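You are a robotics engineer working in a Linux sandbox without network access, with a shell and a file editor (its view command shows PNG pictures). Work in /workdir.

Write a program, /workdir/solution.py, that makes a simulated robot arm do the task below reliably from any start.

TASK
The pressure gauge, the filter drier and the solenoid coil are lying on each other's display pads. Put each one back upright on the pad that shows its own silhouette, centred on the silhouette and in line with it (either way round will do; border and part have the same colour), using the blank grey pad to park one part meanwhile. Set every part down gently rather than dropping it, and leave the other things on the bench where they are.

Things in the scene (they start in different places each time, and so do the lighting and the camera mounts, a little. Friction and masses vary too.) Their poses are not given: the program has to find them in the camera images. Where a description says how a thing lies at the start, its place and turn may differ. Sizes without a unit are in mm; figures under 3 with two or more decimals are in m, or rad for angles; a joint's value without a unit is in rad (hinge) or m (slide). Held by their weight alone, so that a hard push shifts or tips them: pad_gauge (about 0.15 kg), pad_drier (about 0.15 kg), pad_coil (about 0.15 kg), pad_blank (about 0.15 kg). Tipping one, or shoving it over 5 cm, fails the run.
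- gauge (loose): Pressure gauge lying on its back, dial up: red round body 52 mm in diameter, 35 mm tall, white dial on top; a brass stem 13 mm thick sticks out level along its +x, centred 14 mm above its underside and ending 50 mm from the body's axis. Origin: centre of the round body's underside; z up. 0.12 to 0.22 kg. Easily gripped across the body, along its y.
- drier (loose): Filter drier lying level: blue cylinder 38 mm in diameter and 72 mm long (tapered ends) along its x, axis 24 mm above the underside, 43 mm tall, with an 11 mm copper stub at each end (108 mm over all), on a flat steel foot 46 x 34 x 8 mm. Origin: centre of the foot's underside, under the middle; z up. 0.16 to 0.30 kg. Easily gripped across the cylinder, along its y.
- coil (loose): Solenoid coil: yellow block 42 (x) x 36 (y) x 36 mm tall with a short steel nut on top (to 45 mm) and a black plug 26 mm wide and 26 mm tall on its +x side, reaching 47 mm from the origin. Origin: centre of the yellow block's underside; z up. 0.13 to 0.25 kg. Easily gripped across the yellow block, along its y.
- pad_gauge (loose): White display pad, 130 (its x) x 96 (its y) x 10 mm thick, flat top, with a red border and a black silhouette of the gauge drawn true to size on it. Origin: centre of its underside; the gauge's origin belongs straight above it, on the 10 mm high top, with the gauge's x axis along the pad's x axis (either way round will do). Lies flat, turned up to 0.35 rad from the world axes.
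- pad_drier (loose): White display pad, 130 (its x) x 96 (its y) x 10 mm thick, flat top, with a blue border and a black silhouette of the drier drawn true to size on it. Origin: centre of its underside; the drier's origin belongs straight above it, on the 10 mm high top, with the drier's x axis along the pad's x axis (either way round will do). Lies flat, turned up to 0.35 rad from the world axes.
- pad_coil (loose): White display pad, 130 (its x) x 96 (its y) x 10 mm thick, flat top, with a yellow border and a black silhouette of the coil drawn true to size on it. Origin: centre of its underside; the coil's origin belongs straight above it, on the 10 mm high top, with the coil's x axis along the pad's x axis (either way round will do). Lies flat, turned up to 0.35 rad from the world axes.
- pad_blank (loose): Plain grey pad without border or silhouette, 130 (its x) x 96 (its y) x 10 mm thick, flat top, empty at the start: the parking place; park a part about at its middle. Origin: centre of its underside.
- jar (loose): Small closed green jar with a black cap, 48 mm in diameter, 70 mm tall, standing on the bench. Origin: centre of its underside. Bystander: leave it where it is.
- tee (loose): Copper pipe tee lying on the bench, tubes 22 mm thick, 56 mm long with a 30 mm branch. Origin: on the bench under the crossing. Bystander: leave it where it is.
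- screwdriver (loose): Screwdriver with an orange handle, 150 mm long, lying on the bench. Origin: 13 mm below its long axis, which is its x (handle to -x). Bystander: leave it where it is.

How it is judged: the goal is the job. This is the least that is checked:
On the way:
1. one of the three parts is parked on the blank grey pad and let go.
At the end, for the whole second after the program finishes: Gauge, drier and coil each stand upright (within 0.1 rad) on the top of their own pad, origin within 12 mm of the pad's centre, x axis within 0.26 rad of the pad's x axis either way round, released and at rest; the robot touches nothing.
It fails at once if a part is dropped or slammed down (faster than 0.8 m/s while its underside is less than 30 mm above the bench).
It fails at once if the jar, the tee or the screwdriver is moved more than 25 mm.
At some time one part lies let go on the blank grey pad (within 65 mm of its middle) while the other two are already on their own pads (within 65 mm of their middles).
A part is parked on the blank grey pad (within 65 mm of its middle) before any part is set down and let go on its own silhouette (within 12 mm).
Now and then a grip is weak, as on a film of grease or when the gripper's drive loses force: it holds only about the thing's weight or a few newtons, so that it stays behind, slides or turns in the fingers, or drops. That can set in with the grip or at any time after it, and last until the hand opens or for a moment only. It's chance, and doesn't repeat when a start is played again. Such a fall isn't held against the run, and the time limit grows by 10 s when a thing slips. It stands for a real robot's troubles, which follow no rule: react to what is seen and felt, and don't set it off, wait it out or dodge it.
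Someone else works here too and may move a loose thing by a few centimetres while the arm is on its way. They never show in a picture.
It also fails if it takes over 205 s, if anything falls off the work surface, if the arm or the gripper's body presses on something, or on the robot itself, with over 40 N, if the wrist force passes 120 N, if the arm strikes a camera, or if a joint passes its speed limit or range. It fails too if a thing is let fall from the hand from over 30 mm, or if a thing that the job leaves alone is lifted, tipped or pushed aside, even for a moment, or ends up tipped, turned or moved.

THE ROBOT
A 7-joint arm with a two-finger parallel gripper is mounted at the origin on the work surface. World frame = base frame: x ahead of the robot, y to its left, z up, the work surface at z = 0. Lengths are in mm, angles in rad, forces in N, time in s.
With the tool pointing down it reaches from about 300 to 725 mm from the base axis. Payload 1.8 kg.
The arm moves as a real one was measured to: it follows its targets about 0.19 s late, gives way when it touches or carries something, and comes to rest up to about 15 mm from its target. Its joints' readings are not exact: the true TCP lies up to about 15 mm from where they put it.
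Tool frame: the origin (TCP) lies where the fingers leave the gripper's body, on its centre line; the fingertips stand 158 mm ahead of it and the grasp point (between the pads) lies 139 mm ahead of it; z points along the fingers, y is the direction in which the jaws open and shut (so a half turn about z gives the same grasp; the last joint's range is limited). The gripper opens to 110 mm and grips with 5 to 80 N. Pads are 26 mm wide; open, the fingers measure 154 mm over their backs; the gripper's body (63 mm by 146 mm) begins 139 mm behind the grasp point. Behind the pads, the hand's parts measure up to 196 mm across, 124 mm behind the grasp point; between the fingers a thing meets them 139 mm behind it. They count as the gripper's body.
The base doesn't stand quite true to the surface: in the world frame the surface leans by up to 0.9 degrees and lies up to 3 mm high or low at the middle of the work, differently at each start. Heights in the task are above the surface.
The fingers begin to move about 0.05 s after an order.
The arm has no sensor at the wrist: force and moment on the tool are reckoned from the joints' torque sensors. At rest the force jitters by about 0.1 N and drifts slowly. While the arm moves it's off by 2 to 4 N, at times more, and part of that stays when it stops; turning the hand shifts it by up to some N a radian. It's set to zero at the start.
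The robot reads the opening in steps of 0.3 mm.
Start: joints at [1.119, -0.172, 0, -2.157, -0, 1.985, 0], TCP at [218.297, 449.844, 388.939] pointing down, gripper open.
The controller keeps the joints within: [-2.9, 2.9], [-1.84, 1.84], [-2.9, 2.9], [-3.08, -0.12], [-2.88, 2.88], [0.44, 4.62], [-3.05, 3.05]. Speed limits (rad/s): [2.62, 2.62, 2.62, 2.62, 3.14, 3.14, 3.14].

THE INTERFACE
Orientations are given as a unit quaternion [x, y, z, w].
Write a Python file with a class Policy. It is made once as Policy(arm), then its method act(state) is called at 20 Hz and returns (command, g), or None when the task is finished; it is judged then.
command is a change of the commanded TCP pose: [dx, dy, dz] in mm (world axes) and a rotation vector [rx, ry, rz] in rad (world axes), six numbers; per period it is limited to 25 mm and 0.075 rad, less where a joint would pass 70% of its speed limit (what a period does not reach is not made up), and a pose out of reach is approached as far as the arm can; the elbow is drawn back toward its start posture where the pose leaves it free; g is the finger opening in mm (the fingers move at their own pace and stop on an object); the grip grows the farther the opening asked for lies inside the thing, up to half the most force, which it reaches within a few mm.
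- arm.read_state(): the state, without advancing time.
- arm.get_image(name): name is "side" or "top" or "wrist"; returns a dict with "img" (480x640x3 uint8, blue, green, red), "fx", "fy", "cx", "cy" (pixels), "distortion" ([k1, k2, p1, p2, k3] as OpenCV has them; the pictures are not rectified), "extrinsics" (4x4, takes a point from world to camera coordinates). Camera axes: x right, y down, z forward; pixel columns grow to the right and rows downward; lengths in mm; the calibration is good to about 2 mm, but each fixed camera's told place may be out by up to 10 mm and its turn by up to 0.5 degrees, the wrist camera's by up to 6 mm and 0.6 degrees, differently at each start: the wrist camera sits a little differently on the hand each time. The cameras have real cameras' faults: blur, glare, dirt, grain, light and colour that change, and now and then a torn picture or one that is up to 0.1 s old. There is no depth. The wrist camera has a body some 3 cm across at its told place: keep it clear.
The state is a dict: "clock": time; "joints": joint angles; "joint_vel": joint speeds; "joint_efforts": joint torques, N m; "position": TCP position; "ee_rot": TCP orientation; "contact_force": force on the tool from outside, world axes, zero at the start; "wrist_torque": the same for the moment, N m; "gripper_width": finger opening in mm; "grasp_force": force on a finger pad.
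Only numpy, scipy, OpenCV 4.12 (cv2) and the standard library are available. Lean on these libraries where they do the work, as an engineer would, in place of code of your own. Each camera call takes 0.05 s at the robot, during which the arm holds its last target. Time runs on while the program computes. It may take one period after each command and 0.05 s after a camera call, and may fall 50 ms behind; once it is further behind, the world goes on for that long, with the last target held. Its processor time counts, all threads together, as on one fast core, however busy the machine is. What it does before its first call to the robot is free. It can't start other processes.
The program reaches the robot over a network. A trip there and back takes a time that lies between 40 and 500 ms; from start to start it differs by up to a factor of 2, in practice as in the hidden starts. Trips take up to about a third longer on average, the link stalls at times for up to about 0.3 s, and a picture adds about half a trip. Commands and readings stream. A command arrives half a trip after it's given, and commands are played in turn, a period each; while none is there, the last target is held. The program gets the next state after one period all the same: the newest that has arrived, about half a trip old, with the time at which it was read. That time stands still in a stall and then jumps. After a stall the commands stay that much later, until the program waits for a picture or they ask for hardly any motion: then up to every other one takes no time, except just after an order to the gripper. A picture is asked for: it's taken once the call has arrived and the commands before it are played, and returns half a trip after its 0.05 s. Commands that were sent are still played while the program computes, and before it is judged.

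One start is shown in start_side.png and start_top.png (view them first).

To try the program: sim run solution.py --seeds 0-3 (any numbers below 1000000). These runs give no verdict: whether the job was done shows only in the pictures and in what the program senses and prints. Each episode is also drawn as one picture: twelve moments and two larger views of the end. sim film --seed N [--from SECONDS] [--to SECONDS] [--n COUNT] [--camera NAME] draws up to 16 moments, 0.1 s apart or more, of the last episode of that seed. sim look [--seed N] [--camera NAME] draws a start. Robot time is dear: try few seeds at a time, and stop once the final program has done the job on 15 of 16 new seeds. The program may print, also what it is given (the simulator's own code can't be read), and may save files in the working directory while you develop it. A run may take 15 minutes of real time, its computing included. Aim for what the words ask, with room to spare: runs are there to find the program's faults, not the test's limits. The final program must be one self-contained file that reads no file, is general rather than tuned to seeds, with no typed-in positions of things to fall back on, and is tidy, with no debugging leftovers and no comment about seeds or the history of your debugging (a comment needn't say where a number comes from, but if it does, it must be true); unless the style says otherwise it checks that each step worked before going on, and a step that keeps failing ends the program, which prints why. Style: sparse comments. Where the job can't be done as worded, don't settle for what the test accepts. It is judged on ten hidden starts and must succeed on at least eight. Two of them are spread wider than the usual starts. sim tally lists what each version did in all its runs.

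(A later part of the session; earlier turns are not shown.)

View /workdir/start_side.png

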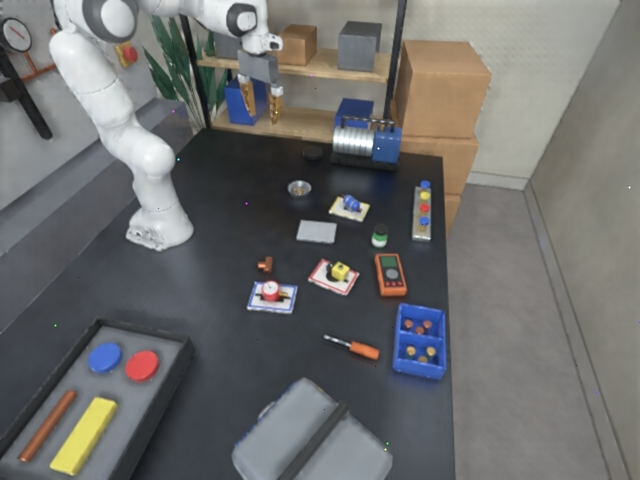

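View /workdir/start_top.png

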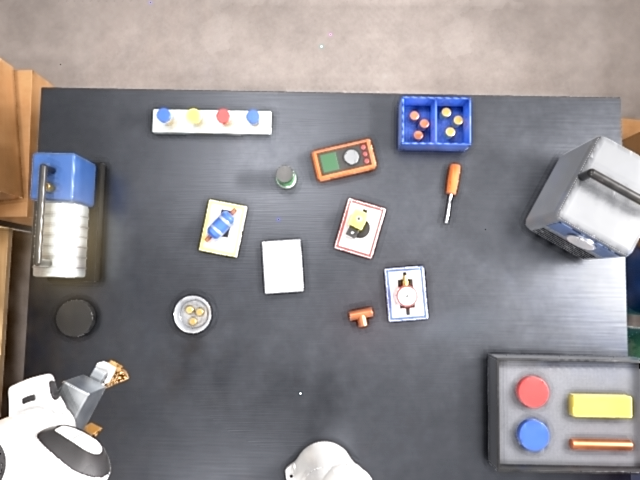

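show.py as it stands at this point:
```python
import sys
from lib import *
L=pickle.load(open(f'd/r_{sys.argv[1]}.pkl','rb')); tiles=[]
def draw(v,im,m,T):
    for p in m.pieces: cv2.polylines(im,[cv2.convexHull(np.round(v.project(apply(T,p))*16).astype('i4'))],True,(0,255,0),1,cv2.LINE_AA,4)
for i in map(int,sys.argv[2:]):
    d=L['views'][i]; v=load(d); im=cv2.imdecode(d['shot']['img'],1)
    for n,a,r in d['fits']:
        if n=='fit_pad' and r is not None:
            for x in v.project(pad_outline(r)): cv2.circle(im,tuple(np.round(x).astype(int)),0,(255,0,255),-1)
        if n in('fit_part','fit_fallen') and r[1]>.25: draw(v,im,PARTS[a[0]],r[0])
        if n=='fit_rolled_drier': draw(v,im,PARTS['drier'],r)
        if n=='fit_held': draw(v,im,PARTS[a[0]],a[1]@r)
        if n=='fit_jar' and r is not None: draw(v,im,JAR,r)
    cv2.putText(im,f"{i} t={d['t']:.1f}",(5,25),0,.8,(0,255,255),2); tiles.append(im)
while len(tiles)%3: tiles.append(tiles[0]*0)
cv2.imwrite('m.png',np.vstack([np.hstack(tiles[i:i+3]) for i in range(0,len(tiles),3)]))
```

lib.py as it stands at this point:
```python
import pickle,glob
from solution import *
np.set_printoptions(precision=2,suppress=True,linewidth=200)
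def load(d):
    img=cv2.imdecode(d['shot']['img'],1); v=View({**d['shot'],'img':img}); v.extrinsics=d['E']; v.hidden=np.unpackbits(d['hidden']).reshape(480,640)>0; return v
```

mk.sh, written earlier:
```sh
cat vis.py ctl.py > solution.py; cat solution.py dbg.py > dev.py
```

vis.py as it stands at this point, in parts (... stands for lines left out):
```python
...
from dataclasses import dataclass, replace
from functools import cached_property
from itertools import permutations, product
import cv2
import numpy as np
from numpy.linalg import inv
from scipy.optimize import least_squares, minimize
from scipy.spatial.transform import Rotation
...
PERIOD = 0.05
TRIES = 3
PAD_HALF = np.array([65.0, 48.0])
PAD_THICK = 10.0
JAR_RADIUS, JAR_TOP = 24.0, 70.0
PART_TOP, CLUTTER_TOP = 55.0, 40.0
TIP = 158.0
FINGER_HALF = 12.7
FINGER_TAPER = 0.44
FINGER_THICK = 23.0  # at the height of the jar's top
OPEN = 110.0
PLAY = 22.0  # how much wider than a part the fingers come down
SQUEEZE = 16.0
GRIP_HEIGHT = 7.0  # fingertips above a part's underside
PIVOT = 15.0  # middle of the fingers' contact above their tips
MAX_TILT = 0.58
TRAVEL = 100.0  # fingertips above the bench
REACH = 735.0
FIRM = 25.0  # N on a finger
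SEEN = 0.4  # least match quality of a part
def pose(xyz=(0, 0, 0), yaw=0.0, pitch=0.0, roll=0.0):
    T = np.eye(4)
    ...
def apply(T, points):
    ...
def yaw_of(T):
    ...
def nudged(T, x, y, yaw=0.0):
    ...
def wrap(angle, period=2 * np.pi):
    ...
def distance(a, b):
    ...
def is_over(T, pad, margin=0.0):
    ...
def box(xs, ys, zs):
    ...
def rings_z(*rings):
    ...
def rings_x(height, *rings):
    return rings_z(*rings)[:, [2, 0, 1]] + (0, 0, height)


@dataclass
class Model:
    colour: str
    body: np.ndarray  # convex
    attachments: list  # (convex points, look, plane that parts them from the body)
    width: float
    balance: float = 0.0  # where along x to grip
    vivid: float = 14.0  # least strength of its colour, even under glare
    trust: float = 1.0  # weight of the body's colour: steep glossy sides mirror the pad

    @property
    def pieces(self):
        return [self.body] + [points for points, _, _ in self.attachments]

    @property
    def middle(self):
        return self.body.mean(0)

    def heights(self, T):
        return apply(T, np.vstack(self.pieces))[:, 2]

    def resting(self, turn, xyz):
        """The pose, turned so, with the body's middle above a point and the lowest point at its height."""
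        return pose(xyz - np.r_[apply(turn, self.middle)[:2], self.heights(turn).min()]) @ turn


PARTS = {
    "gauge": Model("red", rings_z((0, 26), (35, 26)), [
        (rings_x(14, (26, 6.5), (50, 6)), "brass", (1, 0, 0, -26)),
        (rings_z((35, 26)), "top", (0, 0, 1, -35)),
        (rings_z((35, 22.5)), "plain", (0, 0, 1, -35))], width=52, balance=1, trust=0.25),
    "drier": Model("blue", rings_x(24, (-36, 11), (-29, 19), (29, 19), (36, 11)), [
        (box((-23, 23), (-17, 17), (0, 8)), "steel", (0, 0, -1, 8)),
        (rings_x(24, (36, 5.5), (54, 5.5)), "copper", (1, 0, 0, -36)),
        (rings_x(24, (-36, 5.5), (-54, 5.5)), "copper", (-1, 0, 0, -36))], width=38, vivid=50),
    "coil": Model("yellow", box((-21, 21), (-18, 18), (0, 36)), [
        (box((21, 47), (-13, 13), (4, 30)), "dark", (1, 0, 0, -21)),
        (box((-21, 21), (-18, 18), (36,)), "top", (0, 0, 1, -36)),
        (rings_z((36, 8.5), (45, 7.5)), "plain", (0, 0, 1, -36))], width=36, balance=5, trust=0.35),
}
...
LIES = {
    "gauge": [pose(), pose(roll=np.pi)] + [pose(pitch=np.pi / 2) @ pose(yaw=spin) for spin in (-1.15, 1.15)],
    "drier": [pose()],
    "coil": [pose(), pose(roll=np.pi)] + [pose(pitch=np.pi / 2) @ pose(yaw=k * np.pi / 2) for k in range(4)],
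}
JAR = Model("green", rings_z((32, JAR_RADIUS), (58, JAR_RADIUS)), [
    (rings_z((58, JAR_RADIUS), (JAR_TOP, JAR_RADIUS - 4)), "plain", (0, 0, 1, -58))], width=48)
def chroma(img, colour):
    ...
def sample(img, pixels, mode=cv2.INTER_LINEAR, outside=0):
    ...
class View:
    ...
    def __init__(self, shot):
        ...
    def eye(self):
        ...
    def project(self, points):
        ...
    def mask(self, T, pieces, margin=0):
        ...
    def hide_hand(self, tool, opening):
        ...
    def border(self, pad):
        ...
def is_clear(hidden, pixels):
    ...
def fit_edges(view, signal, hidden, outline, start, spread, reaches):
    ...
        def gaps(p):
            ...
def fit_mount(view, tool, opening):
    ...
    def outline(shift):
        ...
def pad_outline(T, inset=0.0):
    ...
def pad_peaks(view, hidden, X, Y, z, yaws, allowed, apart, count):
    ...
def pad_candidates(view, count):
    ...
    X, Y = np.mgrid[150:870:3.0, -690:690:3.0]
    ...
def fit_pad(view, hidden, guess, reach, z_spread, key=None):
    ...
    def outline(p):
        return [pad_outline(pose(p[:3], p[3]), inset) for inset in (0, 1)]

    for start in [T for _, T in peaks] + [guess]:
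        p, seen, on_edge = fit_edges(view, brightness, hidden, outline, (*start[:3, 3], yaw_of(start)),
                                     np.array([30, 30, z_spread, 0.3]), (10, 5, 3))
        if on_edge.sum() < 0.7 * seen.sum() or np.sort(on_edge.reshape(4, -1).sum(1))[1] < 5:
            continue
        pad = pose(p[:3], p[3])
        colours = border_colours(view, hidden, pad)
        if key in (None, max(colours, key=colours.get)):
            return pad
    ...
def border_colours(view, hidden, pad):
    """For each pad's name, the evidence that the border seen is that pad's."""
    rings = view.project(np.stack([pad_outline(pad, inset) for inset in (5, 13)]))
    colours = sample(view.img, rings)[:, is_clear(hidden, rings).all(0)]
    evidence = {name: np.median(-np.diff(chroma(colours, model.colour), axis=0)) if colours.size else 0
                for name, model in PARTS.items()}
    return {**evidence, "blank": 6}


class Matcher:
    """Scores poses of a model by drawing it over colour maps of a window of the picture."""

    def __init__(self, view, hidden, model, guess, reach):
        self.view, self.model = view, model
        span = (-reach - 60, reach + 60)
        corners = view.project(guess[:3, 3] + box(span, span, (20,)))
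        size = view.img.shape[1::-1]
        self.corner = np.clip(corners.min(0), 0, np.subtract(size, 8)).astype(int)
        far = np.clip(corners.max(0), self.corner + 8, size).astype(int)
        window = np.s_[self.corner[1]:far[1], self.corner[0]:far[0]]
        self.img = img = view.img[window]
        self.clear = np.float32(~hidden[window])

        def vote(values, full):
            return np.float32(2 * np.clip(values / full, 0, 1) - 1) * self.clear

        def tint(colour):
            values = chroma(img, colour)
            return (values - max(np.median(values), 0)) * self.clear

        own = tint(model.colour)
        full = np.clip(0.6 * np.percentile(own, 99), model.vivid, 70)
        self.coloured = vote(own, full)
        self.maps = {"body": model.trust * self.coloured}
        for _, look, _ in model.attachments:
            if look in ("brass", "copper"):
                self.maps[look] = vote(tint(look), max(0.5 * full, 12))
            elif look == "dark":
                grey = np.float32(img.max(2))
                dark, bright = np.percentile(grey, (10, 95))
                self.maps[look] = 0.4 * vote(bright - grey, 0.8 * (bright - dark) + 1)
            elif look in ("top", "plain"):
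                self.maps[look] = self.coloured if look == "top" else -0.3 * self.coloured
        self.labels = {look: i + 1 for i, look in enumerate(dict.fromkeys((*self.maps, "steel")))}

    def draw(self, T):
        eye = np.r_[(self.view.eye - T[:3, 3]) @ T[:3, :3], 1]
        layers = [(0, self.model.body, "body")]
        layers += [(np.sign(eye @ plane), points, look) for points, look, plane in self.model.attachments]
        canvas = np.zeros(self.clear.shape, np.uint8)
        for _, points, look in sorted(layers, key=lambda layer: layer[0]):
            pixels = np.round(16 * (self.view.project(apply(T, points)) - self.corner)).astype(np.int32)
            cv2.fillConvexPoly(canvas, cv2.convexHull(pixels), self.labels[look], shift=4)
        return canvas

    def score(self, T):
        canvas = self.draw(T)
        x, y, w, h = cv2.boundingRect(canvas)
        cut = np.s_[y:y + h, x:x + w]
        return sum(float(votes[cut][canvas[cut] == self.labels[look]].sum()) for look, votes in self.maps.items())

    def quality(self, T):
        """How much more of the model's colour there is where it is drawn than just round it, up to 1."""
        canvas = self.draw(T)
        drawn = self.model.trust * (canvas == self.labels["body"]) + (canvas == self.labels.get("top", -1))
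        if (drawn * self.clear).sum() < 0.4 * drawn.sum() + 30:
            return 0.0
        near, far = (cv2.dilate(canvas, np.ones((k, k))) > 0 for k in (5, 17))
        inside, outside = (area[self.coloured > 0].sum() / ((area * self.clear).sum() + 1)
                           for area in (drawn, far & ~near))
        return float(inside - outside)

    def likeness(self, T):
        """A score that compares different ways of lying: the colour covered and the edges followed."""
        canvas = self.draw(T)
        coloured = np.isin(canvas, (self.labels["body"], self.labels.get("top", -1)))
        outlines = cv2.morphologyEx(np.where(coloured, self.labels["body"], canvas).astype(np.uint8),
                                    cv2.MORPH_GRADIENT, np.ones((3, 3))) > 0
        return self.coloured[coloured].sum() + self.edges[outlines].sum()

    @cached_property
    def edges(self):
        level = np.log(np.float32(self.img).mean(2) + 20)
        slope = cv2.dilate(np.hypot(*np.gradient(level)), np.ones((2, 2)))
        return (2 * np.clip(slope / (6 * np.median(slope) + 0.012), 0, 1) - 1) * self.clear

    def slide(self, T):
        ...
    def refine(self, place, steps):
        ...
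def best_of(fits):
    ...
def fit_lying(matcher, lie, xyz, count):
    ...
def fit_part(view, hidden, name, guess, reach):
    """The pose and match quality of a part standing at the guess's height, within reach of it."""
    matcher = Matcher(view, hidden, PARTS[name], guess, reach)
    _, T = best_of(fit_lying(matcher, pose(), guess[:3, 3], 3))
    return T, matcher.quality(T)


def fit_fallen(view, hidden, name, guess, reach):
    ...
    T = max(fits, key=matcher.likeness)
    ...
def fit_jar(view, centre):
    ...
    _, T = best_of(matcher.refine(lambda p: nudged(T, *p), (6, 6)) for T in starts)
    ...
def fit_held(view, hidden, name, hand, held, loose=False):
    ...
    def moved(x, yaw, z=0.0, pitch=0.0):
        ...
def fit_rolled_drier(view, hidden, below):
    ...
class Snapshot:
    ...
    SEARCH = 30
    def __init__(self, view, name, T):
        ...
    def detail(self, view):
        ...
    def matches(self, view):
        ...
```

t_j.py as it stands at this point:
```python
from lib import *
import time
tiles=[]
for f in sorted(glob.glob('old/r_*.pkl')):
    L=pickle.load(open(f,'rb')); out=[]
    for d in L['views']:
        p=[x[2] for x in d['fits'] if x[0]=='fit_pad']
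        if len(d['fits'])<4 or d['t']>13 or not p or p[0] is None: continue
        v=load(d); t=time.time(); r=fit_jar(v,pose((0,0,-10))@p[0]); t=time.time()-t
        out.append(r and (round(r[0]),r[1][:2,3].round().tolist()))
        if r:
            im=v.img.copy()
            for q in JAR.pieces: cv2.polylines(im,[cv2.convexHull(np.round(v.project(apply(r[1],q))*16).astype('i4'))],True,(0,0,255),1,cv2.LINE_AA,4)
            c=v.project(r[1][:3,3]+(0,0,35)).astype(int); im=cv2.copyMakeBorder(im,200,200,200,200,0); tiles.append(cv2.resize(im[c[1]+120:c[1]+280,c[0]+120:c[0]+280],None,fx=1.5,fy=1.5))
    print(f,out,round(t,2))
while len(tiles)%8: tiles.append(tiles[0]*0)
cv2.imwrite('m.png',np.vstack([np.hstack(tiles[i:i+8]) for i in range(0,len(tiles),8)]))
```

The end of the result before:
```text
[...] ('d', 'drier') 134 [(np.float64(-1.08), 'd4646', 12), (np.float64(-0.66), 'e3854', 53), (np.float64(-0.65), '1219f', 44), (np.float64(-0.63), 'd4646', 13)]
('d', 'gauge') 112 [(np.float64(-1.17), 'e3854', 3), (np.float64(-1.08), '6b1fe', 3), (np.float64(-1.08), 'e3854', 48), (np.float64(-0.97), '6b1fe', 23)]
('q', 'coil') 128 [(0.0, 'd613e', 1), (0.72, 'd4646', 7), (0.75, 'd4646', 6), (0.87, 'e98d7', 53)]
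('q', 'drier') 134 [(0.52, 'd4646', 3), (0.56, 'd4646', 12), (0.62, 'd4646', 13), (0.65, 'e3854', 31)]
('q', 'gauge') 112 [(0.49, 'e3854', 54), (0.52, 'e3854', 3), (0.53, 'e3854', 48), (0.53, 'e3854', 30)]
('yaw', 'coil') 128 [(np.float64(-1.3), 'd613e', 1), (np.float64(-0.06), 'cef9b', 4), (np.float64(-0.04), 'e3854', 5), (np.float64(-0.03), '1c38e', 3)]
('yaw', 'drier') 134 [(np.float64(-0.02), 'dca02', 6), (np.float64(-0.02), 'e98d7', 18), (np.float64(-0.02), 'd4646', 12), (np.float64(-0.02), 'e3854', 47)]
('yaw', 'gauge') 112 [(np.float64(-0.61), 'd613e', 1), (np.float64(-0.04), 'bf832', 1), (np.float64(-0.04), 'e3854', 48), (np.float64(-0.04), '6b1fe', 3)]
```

```bash
cd /workdir; sed -i 's/"blank": 6/"blank": 9/' vis.py; sh mk.sh; head -22 d/r_d613e.txt | cut -c1-130; python3 show.py d613e 1 2 3; cp m.png a.png; python3 show.py d4646 3 4 12; python3 -c "
import cv2,numpy as np
cv2.imwrite('m.png',np.vstack([cv2.imread(f) for f in ('a.png','m.png')]))"
```

View /workdir/m.png

```text
  4.06     fit_mount [ 1.19  1.58 -0.93]
  4.06   look 1 [535.22 242.09 112.45  -0.28  -0.    -0.02] err [-4.78 -9.91 -2.55  0.02] F [-0.15 -1.16  0.14] w 109.9 0.0
  4.06     fit_pad [541.37 239.84  14.57  -0.28   0.     0.  ]
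  6.22     fit_mount [ 1.09  1.62 -0.96]
  6.22   look 2 [501.47  -1.84 112.08  -0.32   0.02  -0.  ] err [ 0.47 -1.84 -2.92 -0.02] F [ 0.24 -2.24 -0.03] w 109.9 0.0
  6.22     fit_pad [499.27 -16.27  16.5   -0.29   0.     0.  ]
  8.20     fit_mount [ 0.76  1.61 -1.01]
  8.20   look 3 [ 670.52 -137.27  110.69    0.08   -0.01   -0.02] err [-4.48 -5.27 -4.31 -0.02] F [ 0.24 -0.6  -0.03] w 109.9 0.0
  8.20     fit_pad [ 670.59 -150.22   16.11    0.11    0.      0.  ]
 10.23     fit_mount [ 1.14  1.37 -1.  ]
 10.23   look 4 [ 469.2  -219.03  112.67    0.08    0.02    0.02] err [ 1.2  -0.03 -2.33 -0.02] F [ 1.16 -0.17 -0.32] w 109.9 0.0
 10.23     fit_pad [ 463.7  -237.71   17.17    0.13    0.      0.  ]
 10.23     fit_jar None
 10.23     fit_jar [652.53  66.24   6.13   0.     0.     0.  ]
 10.23     fit_jar None
 10.23     fit_jar None
 10.23     fit_part gauge [544.17 247.52  14.57   2.73   0.     0.  ] q=0.96
 10.23     fit_part gauge [ 648.68 -192.83   16.11    0.13    0.      0.  ] q=0.01
 10.23     fit_part drier [ 414.84 -134.19   16.5    -1.27    0.      0.  ] q=0.00
 10.23     fit_part drier [ 686.25 -158.22   16.11    0.19    0.      0.  ] q=0.71
 10.23     fit_part coil [473.26   6.44  16.5    1.22   0.     0.  ] q=0.97
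 10.23     fit_part coil [541.59 249.92  14.57   1.3    0.     0.  ] q=0.61
```

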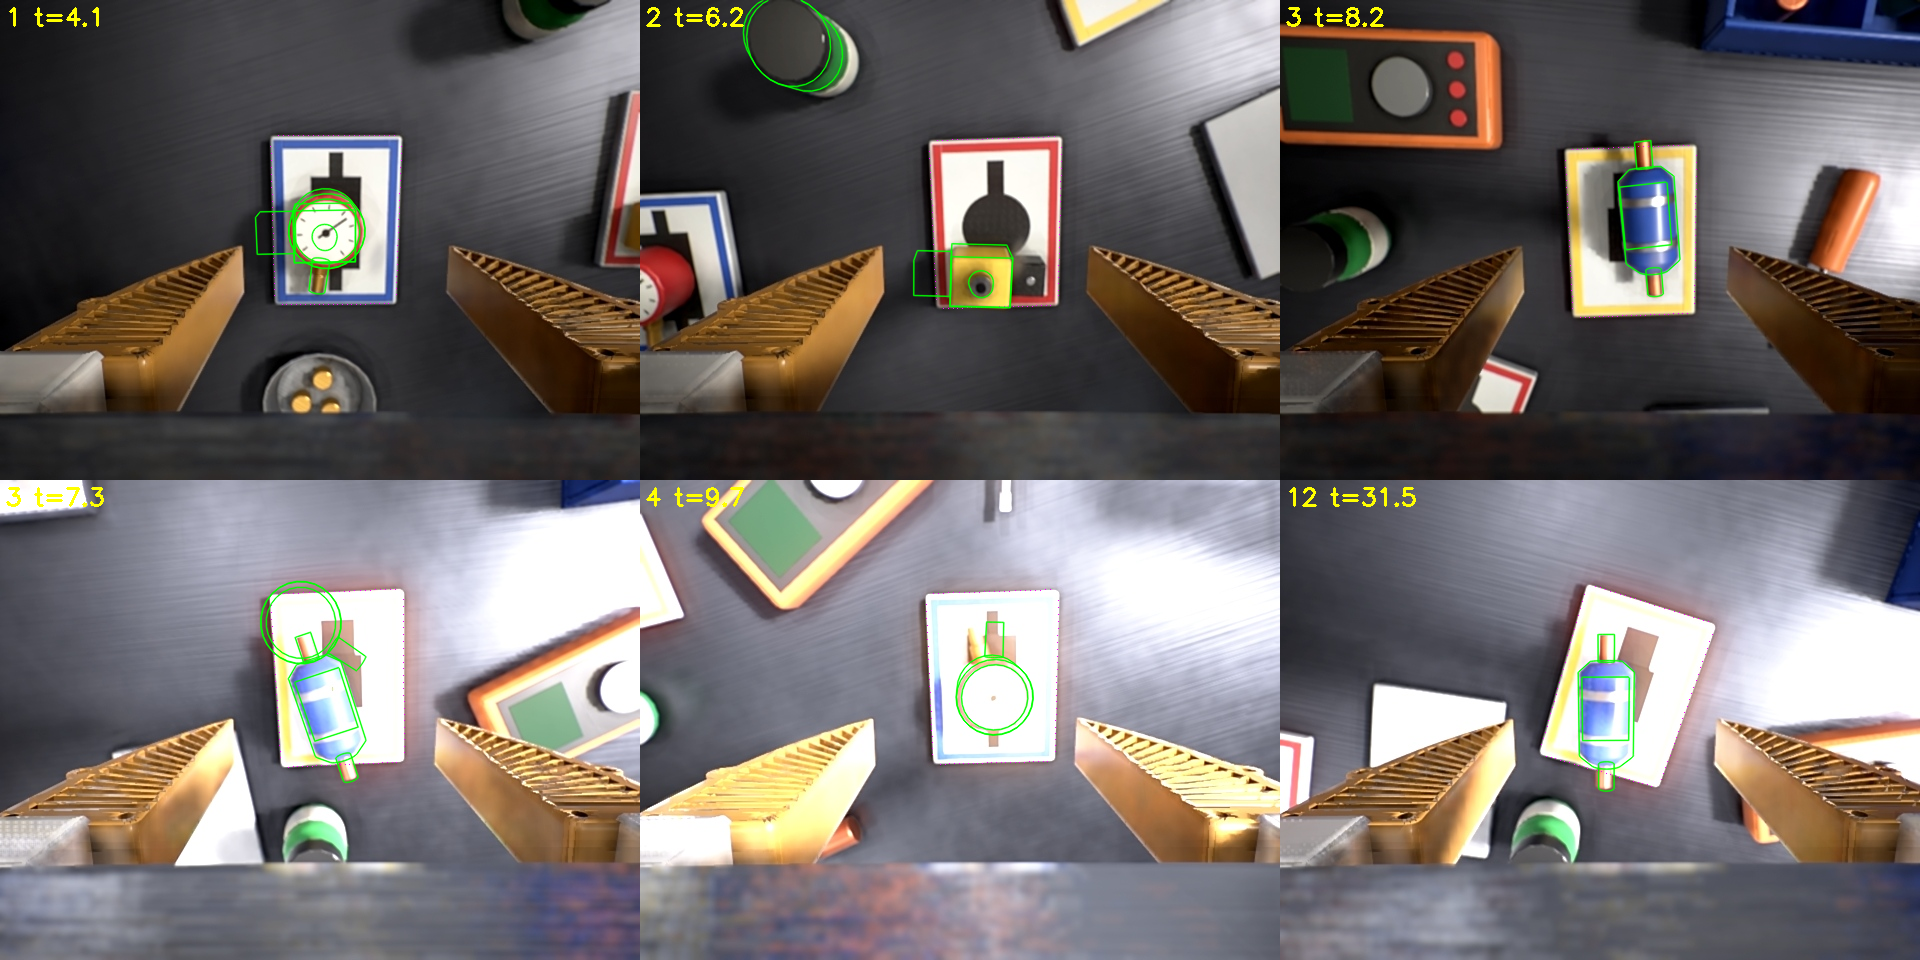

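```bash
cd /workdir; python3 - <<'E'
s=open('vis.py').read()
s=s.replace('''                self.maps[look] = vote(tint(look), max(0.5 * full, 12))
''','''                metal = tint(look)
                self.maps[look] = vote(metal, np.clip(0.7 * np.percentile(metal, 99.7), 12, 70))
''')
a=s.index("    def likeness"); b=s.index("    @cached_property")
s=s[:a]+'''    def outline_score(self, T):
        """How well the drawing's outlines follow edges in the picture."""
        canvas = self.draw(T)
        canvas[canvas == self.labels.get("top", -1)] = self.labels["body"]
        return self.edges[cv2.morphologyEx(canvas, cv2.MORPH_GRADIENT, np.ones((3, 3))) > 0].sum()

    def likeness(self, T):
        """A score that compares different ways of lying."""
        coloured = np.isin(self.draw(T), (self.labels["body"], self.labels.get("top", -1)))
        return self.coloured[coloured].sum() + self.outline_score(T)

'''+s[b:]
s=s.replace('''    _, T = best_of(fit_lying(matcher, pose(), guess[:3, 3], 3))
''','''    _, T = best_of((score + 0.5 * matcher.outline_score(T), T) for score, T in fit_lying(matcher, pose(), guess[:3, 3], 3))
''')
s=s.replace('''        if key in (None, max(colours, key=colours.get)):
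''','''        looks_like = max(colours, key=colours.get)
        washed_out = looks_like == "blank" and distance(pad, guess) < 5
        if key in (None, looks_like) or washed_out:
''')
open('vis.py','w').write(s)
E
sh mk.sh; cat > t_s.py <<'E'
from lib import *
from multiprocessing import Pool
def go(f):
    L=pickle.load(open(f,'rb')); out=[]
    for i,d in enumerate(L['views']):
        p=[x[2] for x in d['fits'] if x[0]=='fit_pad' and x[2] is not None]
        if 'here' not in d or not p: continue
        v=load(d); c=border_colours(v,v.hidden,p[0]); k=max(c,key=c.get)
        for n,a,r in d['fits']:
            if n=='fit_part' and a[0]!='drier' and r[1]>.42 and is_over(r[0],p[0]):
                T,q=fit_part(v,v.hidden|(v.border(p[0]) if k==a[0] else False),a[0],pose(r[0][:3,3]),50)
                if abs(wrap(yaw_of(T)-yaw_of(r[0])))>.07:
                    im=cv2.resize(v.img,None,fx=2,fy=2)
                    for q in PARTS[a[0]].pieces: cv2.polylines(im,[cv2.convexHull(np.round(v.project(apply(T,q))*32).astype('i4'))],True,(0,255,0),1,cv2.LINE_AA,4)
                    c=(v.project(T[:3,3]+(0,0,20))*2).astype(int); out.append(cv2.copyMakeBorder(im,300,300,300,300,0)[c[1]+150:c[1]+450,c[0]+150:c[0]+450])
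    return out
if __name__=='__main__':
    t=sum(Pool(4).map(go,[f for f in glob.glob('d/r_*.pkl')+glob.glob('old/r_*.pkl') if not any(t in f for t in('941d9','63470','8c24f'))]),[]); print(len(t))
    while len(t)%6: t.append(t[0]*0)
    cv2.imwrite('m.png',np.vstack([np.hstack(t[i:i+6]) for i in range(0,len(t),6)]))
E
OMP_NUM_THREADS=1 python3 t_s.py
```

View /workdir/m.png

```text
4
```

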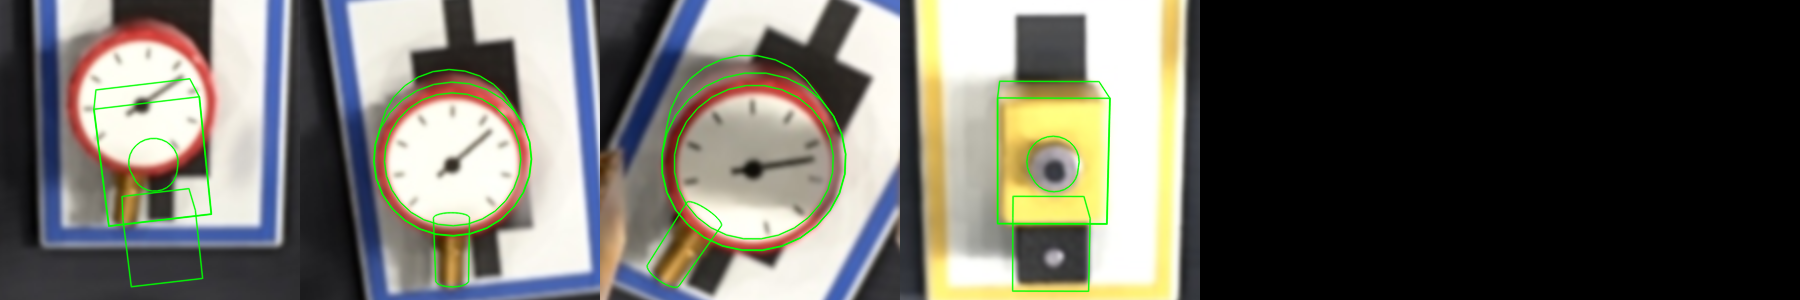

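```bash
cd /workdir; python3 - <<'E'
s=open('vis.py').read()
s=s.replace('''"dark", (1, 0, 0, -21)),
''','''"dark", (1, 0, 0, -21)),
        (rings_z((31, 2.5)) + (34, 0, 0), "screw", (0, 0, 1, -31)),
''')
s=s.replace('''            elif look in ("top", "plain"):''','''            elif look == "screw":
                self.maps[look] = -8 * self.maps["dark"]
            elif look in ("top", "plain"):''')
open('vis.py','w').write(s)
E
sh mk.sh; OMP_NUM_THREADS=1 python3 t_s.py; cp m.png a.png; mv d/r_* old/; sim run dev.py --seeds 24,28 > o1.txt &  sim run devdrop.py --seeds 18,21 > o2.txt; wait; cat o1.txt o2.txt | grep -v drawn
```

View /workdir/a.png

```text
10
seed 24: ran (79.59 s, 4.88 s of it while the program computed)
  peaks (forces smoothed over 0.04 s; joint_speed as a share of its limit): {'wrist_N': 5.71, 'joint_speed': 0.38}; upsets: ['pad_blank was moved 35 mm at 3.4 s']
  printed:
    tag d4646 
    stopped: the drier is nowhere to be seen
    tag d4646 
seed 28: ran (100.67 s, 5.77 s of it while the program computed)
  peaks (forces smoothed over 0.04 s; joint_speed as a share of its limit): {'wrist_N': 8.86, 'joint_speed': 0.53}
  printed:
    tag 941d9 
    done: every part stands on its own pad
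    tag 941d9 {'coil': (2.1, -0.01), 'gauge': (1.7, -0.01), 'drier': (1.9, 0.01)}
2 run
seed 18: ran (106.31 s, 7.2 s of it while the program computed)
  peaks (forces smoothed over 0.04 s; joint_speed as a share of its limit): {'wrist_N': 7.2, 'joint_speed': 0.48}; upsets: ['pad_blank was moved 35 mm at 6.2 s']
  printed:
    /workdir/devdrop.py:1067: UserWarning: Gimbal lock detected. Setting third angle to zero since it is not possible to uniquely determine all angles.
      _wrapf('fit_fallen', lambda a, r: f"{a[2]} {_f(r[0])} q={r[1]:.2f}")
    LET GO coil 0.46 19.275
    coil: it slipped out of the fingers
    coil: it is not upright
    tag bf832 
    coil: it is not upright
    LET GO gauge 0.17 98.9333
    gauge: it slipped out of the fingers
    gauge: it is not upright
    stopped: the gauge has fallen in a way that the hand cannot put right
    tag bf832 
seed 21: ran (139.94 s, 15.6 s of it while the program computed)
  peaks (forces smoothed over 0.04 s; joint_speed as a share of its limit): {'wrist_N': 4.0, 'joint_speed': 0.4}
  printed:
    LET GO coil 0.32 19.5
    coil: it slipped out of the fingers
    tag d613e 
    LET GO gauge 0.68 58.8333
    gauge: it slipped out of the fingers
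    gauge: could not line the hand up with it
    gauge: could not line the hand up with it
    gauge: could not line the hand up with it
    gauge: could not line the hand up with it
    gauge: could not line the hand up with it
    stopped: could not put the gauge on the gauge pad
    tag d613e 
2 run
```

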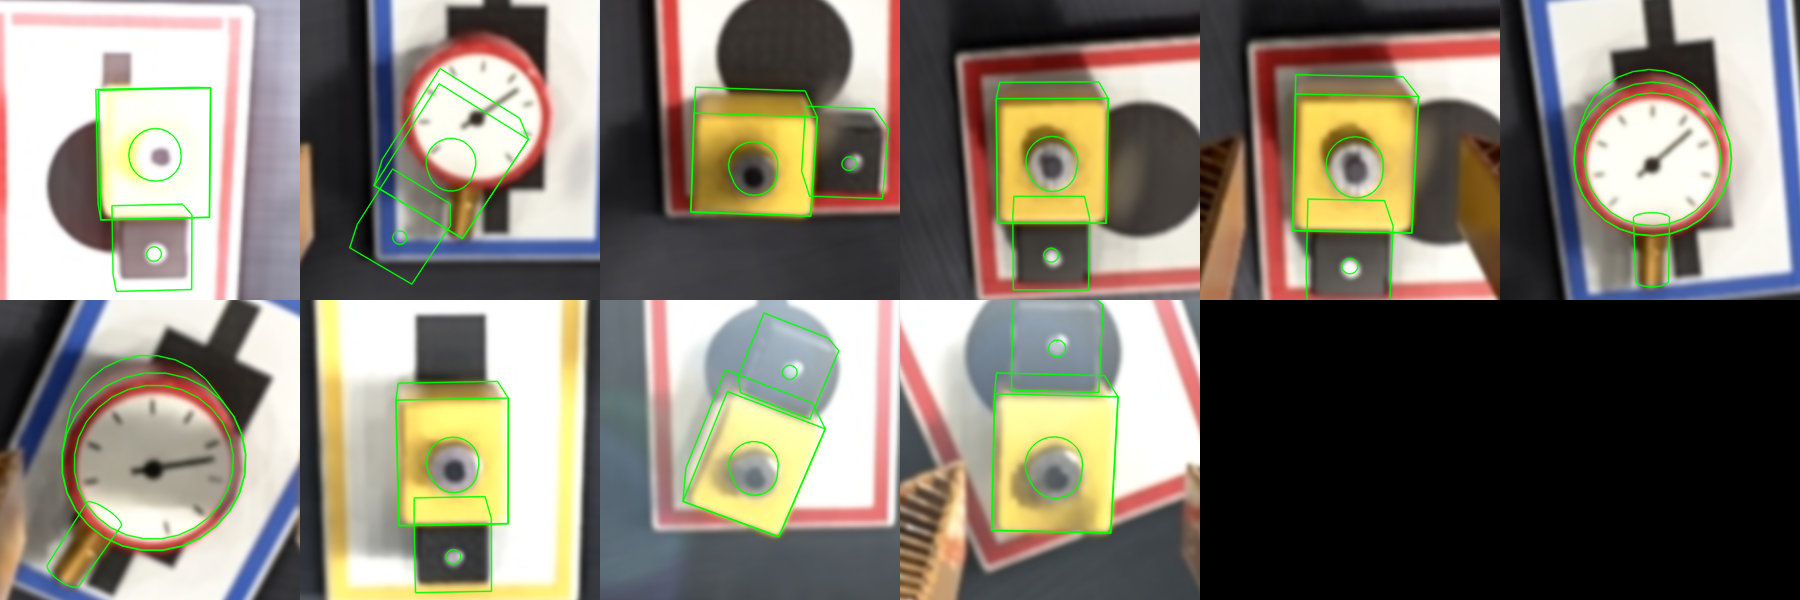

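```bash
cd /workdir; grep -v "fit_mount\|fit_jar" d/r_d4646.txt | cut -c1-130 | awk '$1<66' | tail -75; echo; grep -v "fit_mount\|fit_jar\|fit_pad" d/r_bf832.txt | awk '$1>18' | grep -v "look" | cut -c1-130; echo;  grep -v "fit_mount\|fit_jar\|fit_pad" d/r_d613e.txt | awk '$1>58 && $1<82' | cut -c1-130
```

```text
 13.67     fit_part gauge [ 509.7  -262.87   17.87   -0.33    0.      0.  ] q=0.33
 13.67 search ['gauge']
 15.62   look 7 [ 473.82 -259.93  225.52    0.01   -0.02    0.01] err [ 4.57  2.36 -1.35  0.01] F [ 1.75  1.92 -0.3 ] w 109.9 0.0
 15.62     fit_pad [ 514.38 -267.91   22.29   -0.29    0.      0.  ]
 15.62     fit_part gauge [ 645.73 -225.03   22.29   -1.26    0.      0.  ] q=0.10
 17.52   look 8 [ 386.45 -331.37  223.26   -0.02   -0.      0.01] err [ 6.45 -1.37 -2.8  -0.02] F [-0.07  0.77  0.29] w 109.9 0.0
 17.52     fit_part gauge [ 508.28 -264.06    6.08   -0.4     0.      0.  ] q=0.72
 17.52     fit_pad [ 510.65 -270.59   20.67   -0.29    0.      0.  ]
 17.52     fit_part gauge [ 505.98 -266.6    20.67   -0.38    0.      0.  ] q=0.63
 19.68   look 9 [ 507.64 -280.86  103.42   -0.37    0.01   -0.01] err [-6.34  0.75 -3.24  0.02] F [-0.08  1.78 -0.02] w 109.9 0.0
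 19.68     fit_pad [ 515.12 -266.7    17.07   -0.29    0.      0.  ]
 19.68     fit_part gauge [ 510.21 -263.3    17.07   -0.36    0.      0.  ] q=0.45
 19.68 pick ['gauge']
 21.48   look 10 [ 512.88 -267.67   64.95   -0.37    0.01   -0.  ] err [ 1.74 -4.02  0.88 -0.  ] F [ 0.63  0.61 -0.1 ] w 74.0 0.0
 21.48     fit_pad [ 514.83 -265.59   15.53   -0.29    0.      0.  ]
 21.48     fit_part gauge [ 509.19 -261.36   17.07   -0.02    0.      0.  ] q=0.63
 23.05   look 11 [ 514.75 -260.75   62.49   -0.05    0.      0.01] err [ 4.56  0.63 -1.58 -0.03] F [-0.15  2.65  0.02] w 74.0 0.0
 23.05     fit_pad [ 514.8  -264.95   15.94   -0.29    0.      0.  ]
 23.05     fit_part gauge [ 509.19 -261.01   17.07   -0.03    0.      0.  ] q=0.57
 24.87   look 12 [ 509.62 -257.43   26.18   -0.04   -0.      0.  ] err [-0.57  3.6   2.11 -0.01] F [-0.13  3.4  -0.01] w 74.0 0.0
 25.98   look 13 [ 509.56 -258.73   26.31   -0.03   -0.      0.  ] err [-0.63  2.3   2.24 -0.  ] F [0.16 3.48 0.21] w 74.0 0.0
 27.00   look 14 [ 509.61 -258.95   26.32   -0.03   -0.      0.  ] err [-0.58  2.09  2.25 -0.  ] F [-0.32  3.58  0.39] w 48.7 40.0
 27.00     fit_held gauge inhand [ 0.97 -0.   -9.24  0.01  0.    0.  ]
 27.00 carry ['gauge', 'blank']
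 31.12   look 15 [604.64 119.5  107.19   0.06  -0.     0.01] err [-3.49  1.06 -5.26  0.01] F [-0.61  2.17 -1.52] w 48.7 40.0
 31.12     fit_pad [608.   118.06  22.39   0.07   0.     0.  ]
 31.12 set_down ['gauge', 'blank']
 32.94   look 16 [603.78 117.63  48.27   0.06   0.03  -0.  ] err [-3.25 -0.37 -0.86  0.  ] F [-1.43  1.01 -0.71] w 48.7 40.0
 32.94     fit_pad [607.1  118.97  18.29   0.07   0.     0.  ]
 35.31   look 17 [609.78 117.11  32.39   0.06   0.    -0.01] err [ 3.65 -1.81 11.26  0.  ] F [-2.67  0.99  5.96] w 48.7 40.0
 35.66 locate ['gauge']
 37.73   look 18 [611.68 112.79 109.69   0.06  -0.01  -0.01] err [ 0.92 -4.48 -1.5  -0.01] F [ 1.27  2.13 -1.18] w 109.9 0.0
 37.73     fit_pad [608.04 118.22  19.04   0.07   0.     0.  ]
 37.73     fit_part gauge [609.88 116.64  19.04   0.07   0.     0.  ] q=0.85
 37.73 PLACED ('gauge', 'blank') [ 1.72 -1.71  0.    0.    0.    0.  ]
 37.73 transfer ['drier', 'drier']
 37.73 locate ['drier']
 39.72   look 19 [687.25  -8.5  106.81   0.2   -0.01  -0.02] err [-2.   -6.38 -3.07 -0.01] F [-0.68  0.88  0.45] w 109.9 0.0
 39.72     fit_pad [704.46 -13.57  21.84  -0.07   0.     0.  ]
 39.72     fit_part drier [689.15  -1.6   21.84   0.21   0.     0.  ] q=0.55
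 39.72 pick ['drier']
 41.20   look 20 [682.74  -0.69  77.14   0.21   0.02   0.  ] err [-6.41  0.91  0.31  0.  ] F [-1.05  0.87 -1.73] w 60.1 0.0
 41.20     fit_pad [704.14 -13.25  21.08  -0.07   0.     0.  ]
 41.20     fit_part drier [688.47  -1.45  21.84   0.22   0.     0.  ] q=0.59
 43.18   look 21 [691.17  -0.44  30.28   0.22   0.01  -0.  ] err [2.69 1.02 1.44 0.  ] F [0.45 0.74 0.65] w 60.1 0.0
 44.16   look 22 [691.24  -0.38  30.29   0.22   0.01  -0.  ] err [2.76 1.07 1.46 0.  ] F [0.25 0.45 0.53] w 35.1 39.9
 44.16     fit_held drier inhand [-3.44 -0.   -8.49 -0.    0.    0.  ]
 44.16 carry ['drier', 'drier']
 47.98   look 23 [ 512.91 -269.36   98.69   -0.27    0.03   -0.01] err [-1.89 -4.41 -8.65  0.01] F [ 1.06  1.28 -3.54] w 35.1 39.9
 47.98     fit_pad [ 515.3  -266.15   19.83   -0.29    0.      0.  ]
 47.98 set_down ['drier', 'drier']
 49.98   look 24 [ 514.63 -263.95   49.3    -0.29   -0.      0.  ] err [-3.95  3.2   1.74  0.  ] F [ 0.77  1.39 -1.99] w 35.1 39.9
 49.98     fit_pad [ 514.63 -265.02   17.62   -0.29    0.      0.  ]
 51.37   look 25 [ 516.24 -262.92   35.34   -0.29   -0.      0.01] err [-1.69  3.07  1.78 -0.  ] F [ 0.3   2.52 -2.34] w 35.1 39.9
 51.37     fit_pad [ 514.6  -264.86   15.76   -0.29    0.      0.  ]
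 52.59   look 26 [ 516.83 -262.45   33.03   -0.29   -0.      0.01] err [-1.07  3.39  1.48 -0.  ] F [ 0.54  2.17 -1.75] w 35.1 39.9
 52.59     fit_pad [ 514.53 -264.93   15.34   -0.29    0.      0.  ]
 53.83   look 27 [ 516.87 -262.03   30.41   -0.3    -0.      0.01] err [-0.95  3.88 -0.14 -0.01] F [ 0.24  2.11 -1.86] w 35.1 39.9
 53.83     fit_pad [ 514.53 -264.83   15.44   -0.29    0.      0.  ]
 55.38   look 28 [ 518.38 -264.44   25.06   -0.29   -0.      0.  ] err [ 0.56  1.37  5.5  -0.  ] F [-0.72  2.42  1.46] w 35.1 40.0
 55.73 locate ['drier']
 57.76   look 29 [ 521.51 -263.1   104.61   -0.29   -0.01    0.01] err [ 6.51  0.39 -2.25  0.  ] F [ 2.06  2.21 -0.42] w 109.9 0.0
 57.76     fit_pad [ 515.28 -266.21   17.34   -0.29    0.      0.  ]
 57.76     fit_part drier [ 494.45 -142.1    17.34   -0.79    0.      0.  ] q=0.00
 59.34   look 30 [ 505.93 -252.84  102.33   -0.28    0.01    0.02] err [ 5.93  0.65 -4.64  0.01] F [ 2.02  1.94 -0.85] w 109.9 0.0
 59.34     fit_pad [ 515.12 -265.94   17.56   -0.29    0.      0.  ]
 59.34     fit_part drier [ 482.82 -139.32   17.56    2.24    0.      0.  ] q=0.00
 59.34 search ['drier']
 61.32   look 31 [ 479.97 -260.37  225.48   -0.02   -0.02    0.01] err [ 4.84  3.06 -1.37 -0.02] F [ 0.18  1.7  -0.6 ] w 109.9 0.0
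 61.32     fit_pad [ 514.56 -268.03   22.62   -0.3     0.      0.  ]
 61.32     fit_part drier [ 407.51 -103.81   22.62    0.17    0.      0.  ] q=0.00
 63.22   look 32 [ 561.28 -326.48  220.6    -0.02   -0.01    0.  ] err [ 1.28  3.52 -5.53 -0.02] F [-0.42  3.37 -0.93] w 109.9 0.0
 63.22     fit_part drier [ 464.19 -164.89    6.15    2.09    0.      0.  ] q=0.00
 65.14   look 33 [ 382.09 -327.49  224.98   -0.02    0.01    0.02] err [ 2.09  2.51 -1.08 -0.02] F [-0.17  1.1   0.82] w 109.9 0.0
 65.14     fit_part drier [ 303.89 -169.78    6.08    2.09    0.      0.  ] q=0.00

 20.03 FAIL carry it slipped out of the fingers
 20.33 locate ['coil']
 21.97     fit_fallen coil [589.74 -61.36  24.35   2.76  -1.57   0.  ] q=0.86
 21.97 pick ['coil']
 21.97 stand_up ['coil']
 42.14 locate ['coil']
 45.16     fit_fallen coil [600.07 -88.9   21.6    2.74   0.     1.57] q=0.93
 45.16 pick ['coil']
 45.16 stand_up ['coil']
 67.72 locate ['coil']
 70.74     fit_fallen coil [606.44 -76.37   3.43   2.7    0.     0.  ] q=0.96
 70.74 pick ['coil']
 74.55     fit_fallen coil [606.26 -74.93   3.47   2.71   0.     0.  ] q=0.97
 76.27     fit_fallen coil [606.15 -74.46   3.47   2.71   0.     0.  ] q=0.97
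 79.48     fit_held coil inhand [  3.48  -0.   -12.65   3.14   0.     0.  ]
 79.48 carry ['coil', 'blank']
 82.01 set_down ['coil', 'blank']
 86.44 locate ['coil']
 88.41     fit_part coil [686.09 -22.87  13.46   2.89   0.     0.  ] q=0.97
 88.41 PLACED ('coil', 'blank') [ 2.77 -0.54  0.   -3.12  0.    0.  ]
 88.41 transfer ['gauge', 'gauge']
 88.41 locate ['gauge']
 90.88     fit_part gauge [628.12 275.8   15.13   0.52   0.     0.  ] q=0.55
 90.88 pick ['gauge']
 92.39     fit_part gauge [627.28 275.7   15.13   0.51   0.     0.  ] q=0.76
 97.28     fit_held gauge inhand [-5.31  0.   -3.12  0.03  0.    0.  ]
 97.28 carry ['gauge', 'gauge']
 99.63 FAIL carry it slipped out of the fingers
 99.94 locate ['gauge']
102.10     fit_fallen gauge [607.06 189.28  38.64  -0.76   0.42  -1.57] q=0.86
102.10     fit_fallen gauge [606.05 190.04  30.36  -0.74   0.42  -1.57] q=0.92
104.45     fit_fallen gauge [605.92 190.82  30.35  -0.75   0.42  -1.57] q=0.91
104.45 pick ['gauge']
104.45 stand_up ['gauge']
104.45 FAIL stand_up the gauge has fallen in a way that the hand cannot put right
104.45 FAIL transfer the gauge has fallen in a way that the hand cannot put right

 59.63 FAIL carry it slipped out of the fingers
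 59.92 locate ['gauge']
 61.92   look 24 [508.83  11.32 103.8   -0.3   -0.01  -0.01] err [-1.4  -4.52 -2.16  0.02] F [ 0.99 -2.28  0.09] w 109.9 0.0
 61.92     fit_fallen gauge [526.98  39.97  15.88  -3.04   0.     0.  ] q=0.85
 61.92     fit_fallen gauge [525.91  42.06   5.77  -3.01   0.     0.  ] q=0.83
 64.37   look 25 [509.84  48.62 103.55   0.11  -0.01  -0.01] err [-1.07 -3.45 -2.23 -0.01] F [ 0.94 -1.72  0.68] w 109.9 0.0
 64.37     fit_fallen gauge [525.59  42.06   5.77  -2.47   0.     0.  ] q=0.93
 64.37 pick ['gauge']
 66.75   look 26 [519.3   40.88  53.45   0.68   0.03   0.01] err [-5.52 -0.55  0.69  0.  ] F [-0.05  0.39  0.47] w 74.0 0.0
 66.75     fit_fallen gauge [524.9   42.43   5.77  -1.46   0.     0.  ] q=0.87
 70.81   look 27 [526.97  46.01  54.56  -1.44  -0.01  -0.01] err [1.96 4.58 1.79 0.02] F [ 0.28 -2.78 -0.13] w 74.0 0.0
 70.81     fit_fallen gauge [525.62  44.63   5.77  -3.02   0.     0.  ] q=0.79
 74.14   look 28 [528.1   42.14  53.34   0.1   -0.     0.  ] err [ 3.47 -2.37  0.57 -0.02] F [2.18 0.45 0.02] w 74.0 0.0
 74.14     fit_fallen gauge [524.4   43.32   5.75   1.88   0.     0.  ] q=0.79
 77.26   look 29 [524.69  45.61  50.83  -1.24  -0.    -0.01] err [ 0.59  1.34 -1.92  0.03] F [ 0.58 -1.19  0.31] w 74.0 0.0
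 77.26     fit_fallen gauge [525.53  44.21   5.77  -2.44   0.     0.  ] q=0.85
 77.26 FAIL pick could not line the hand up with it
 78.04 locate ['gauge']
```

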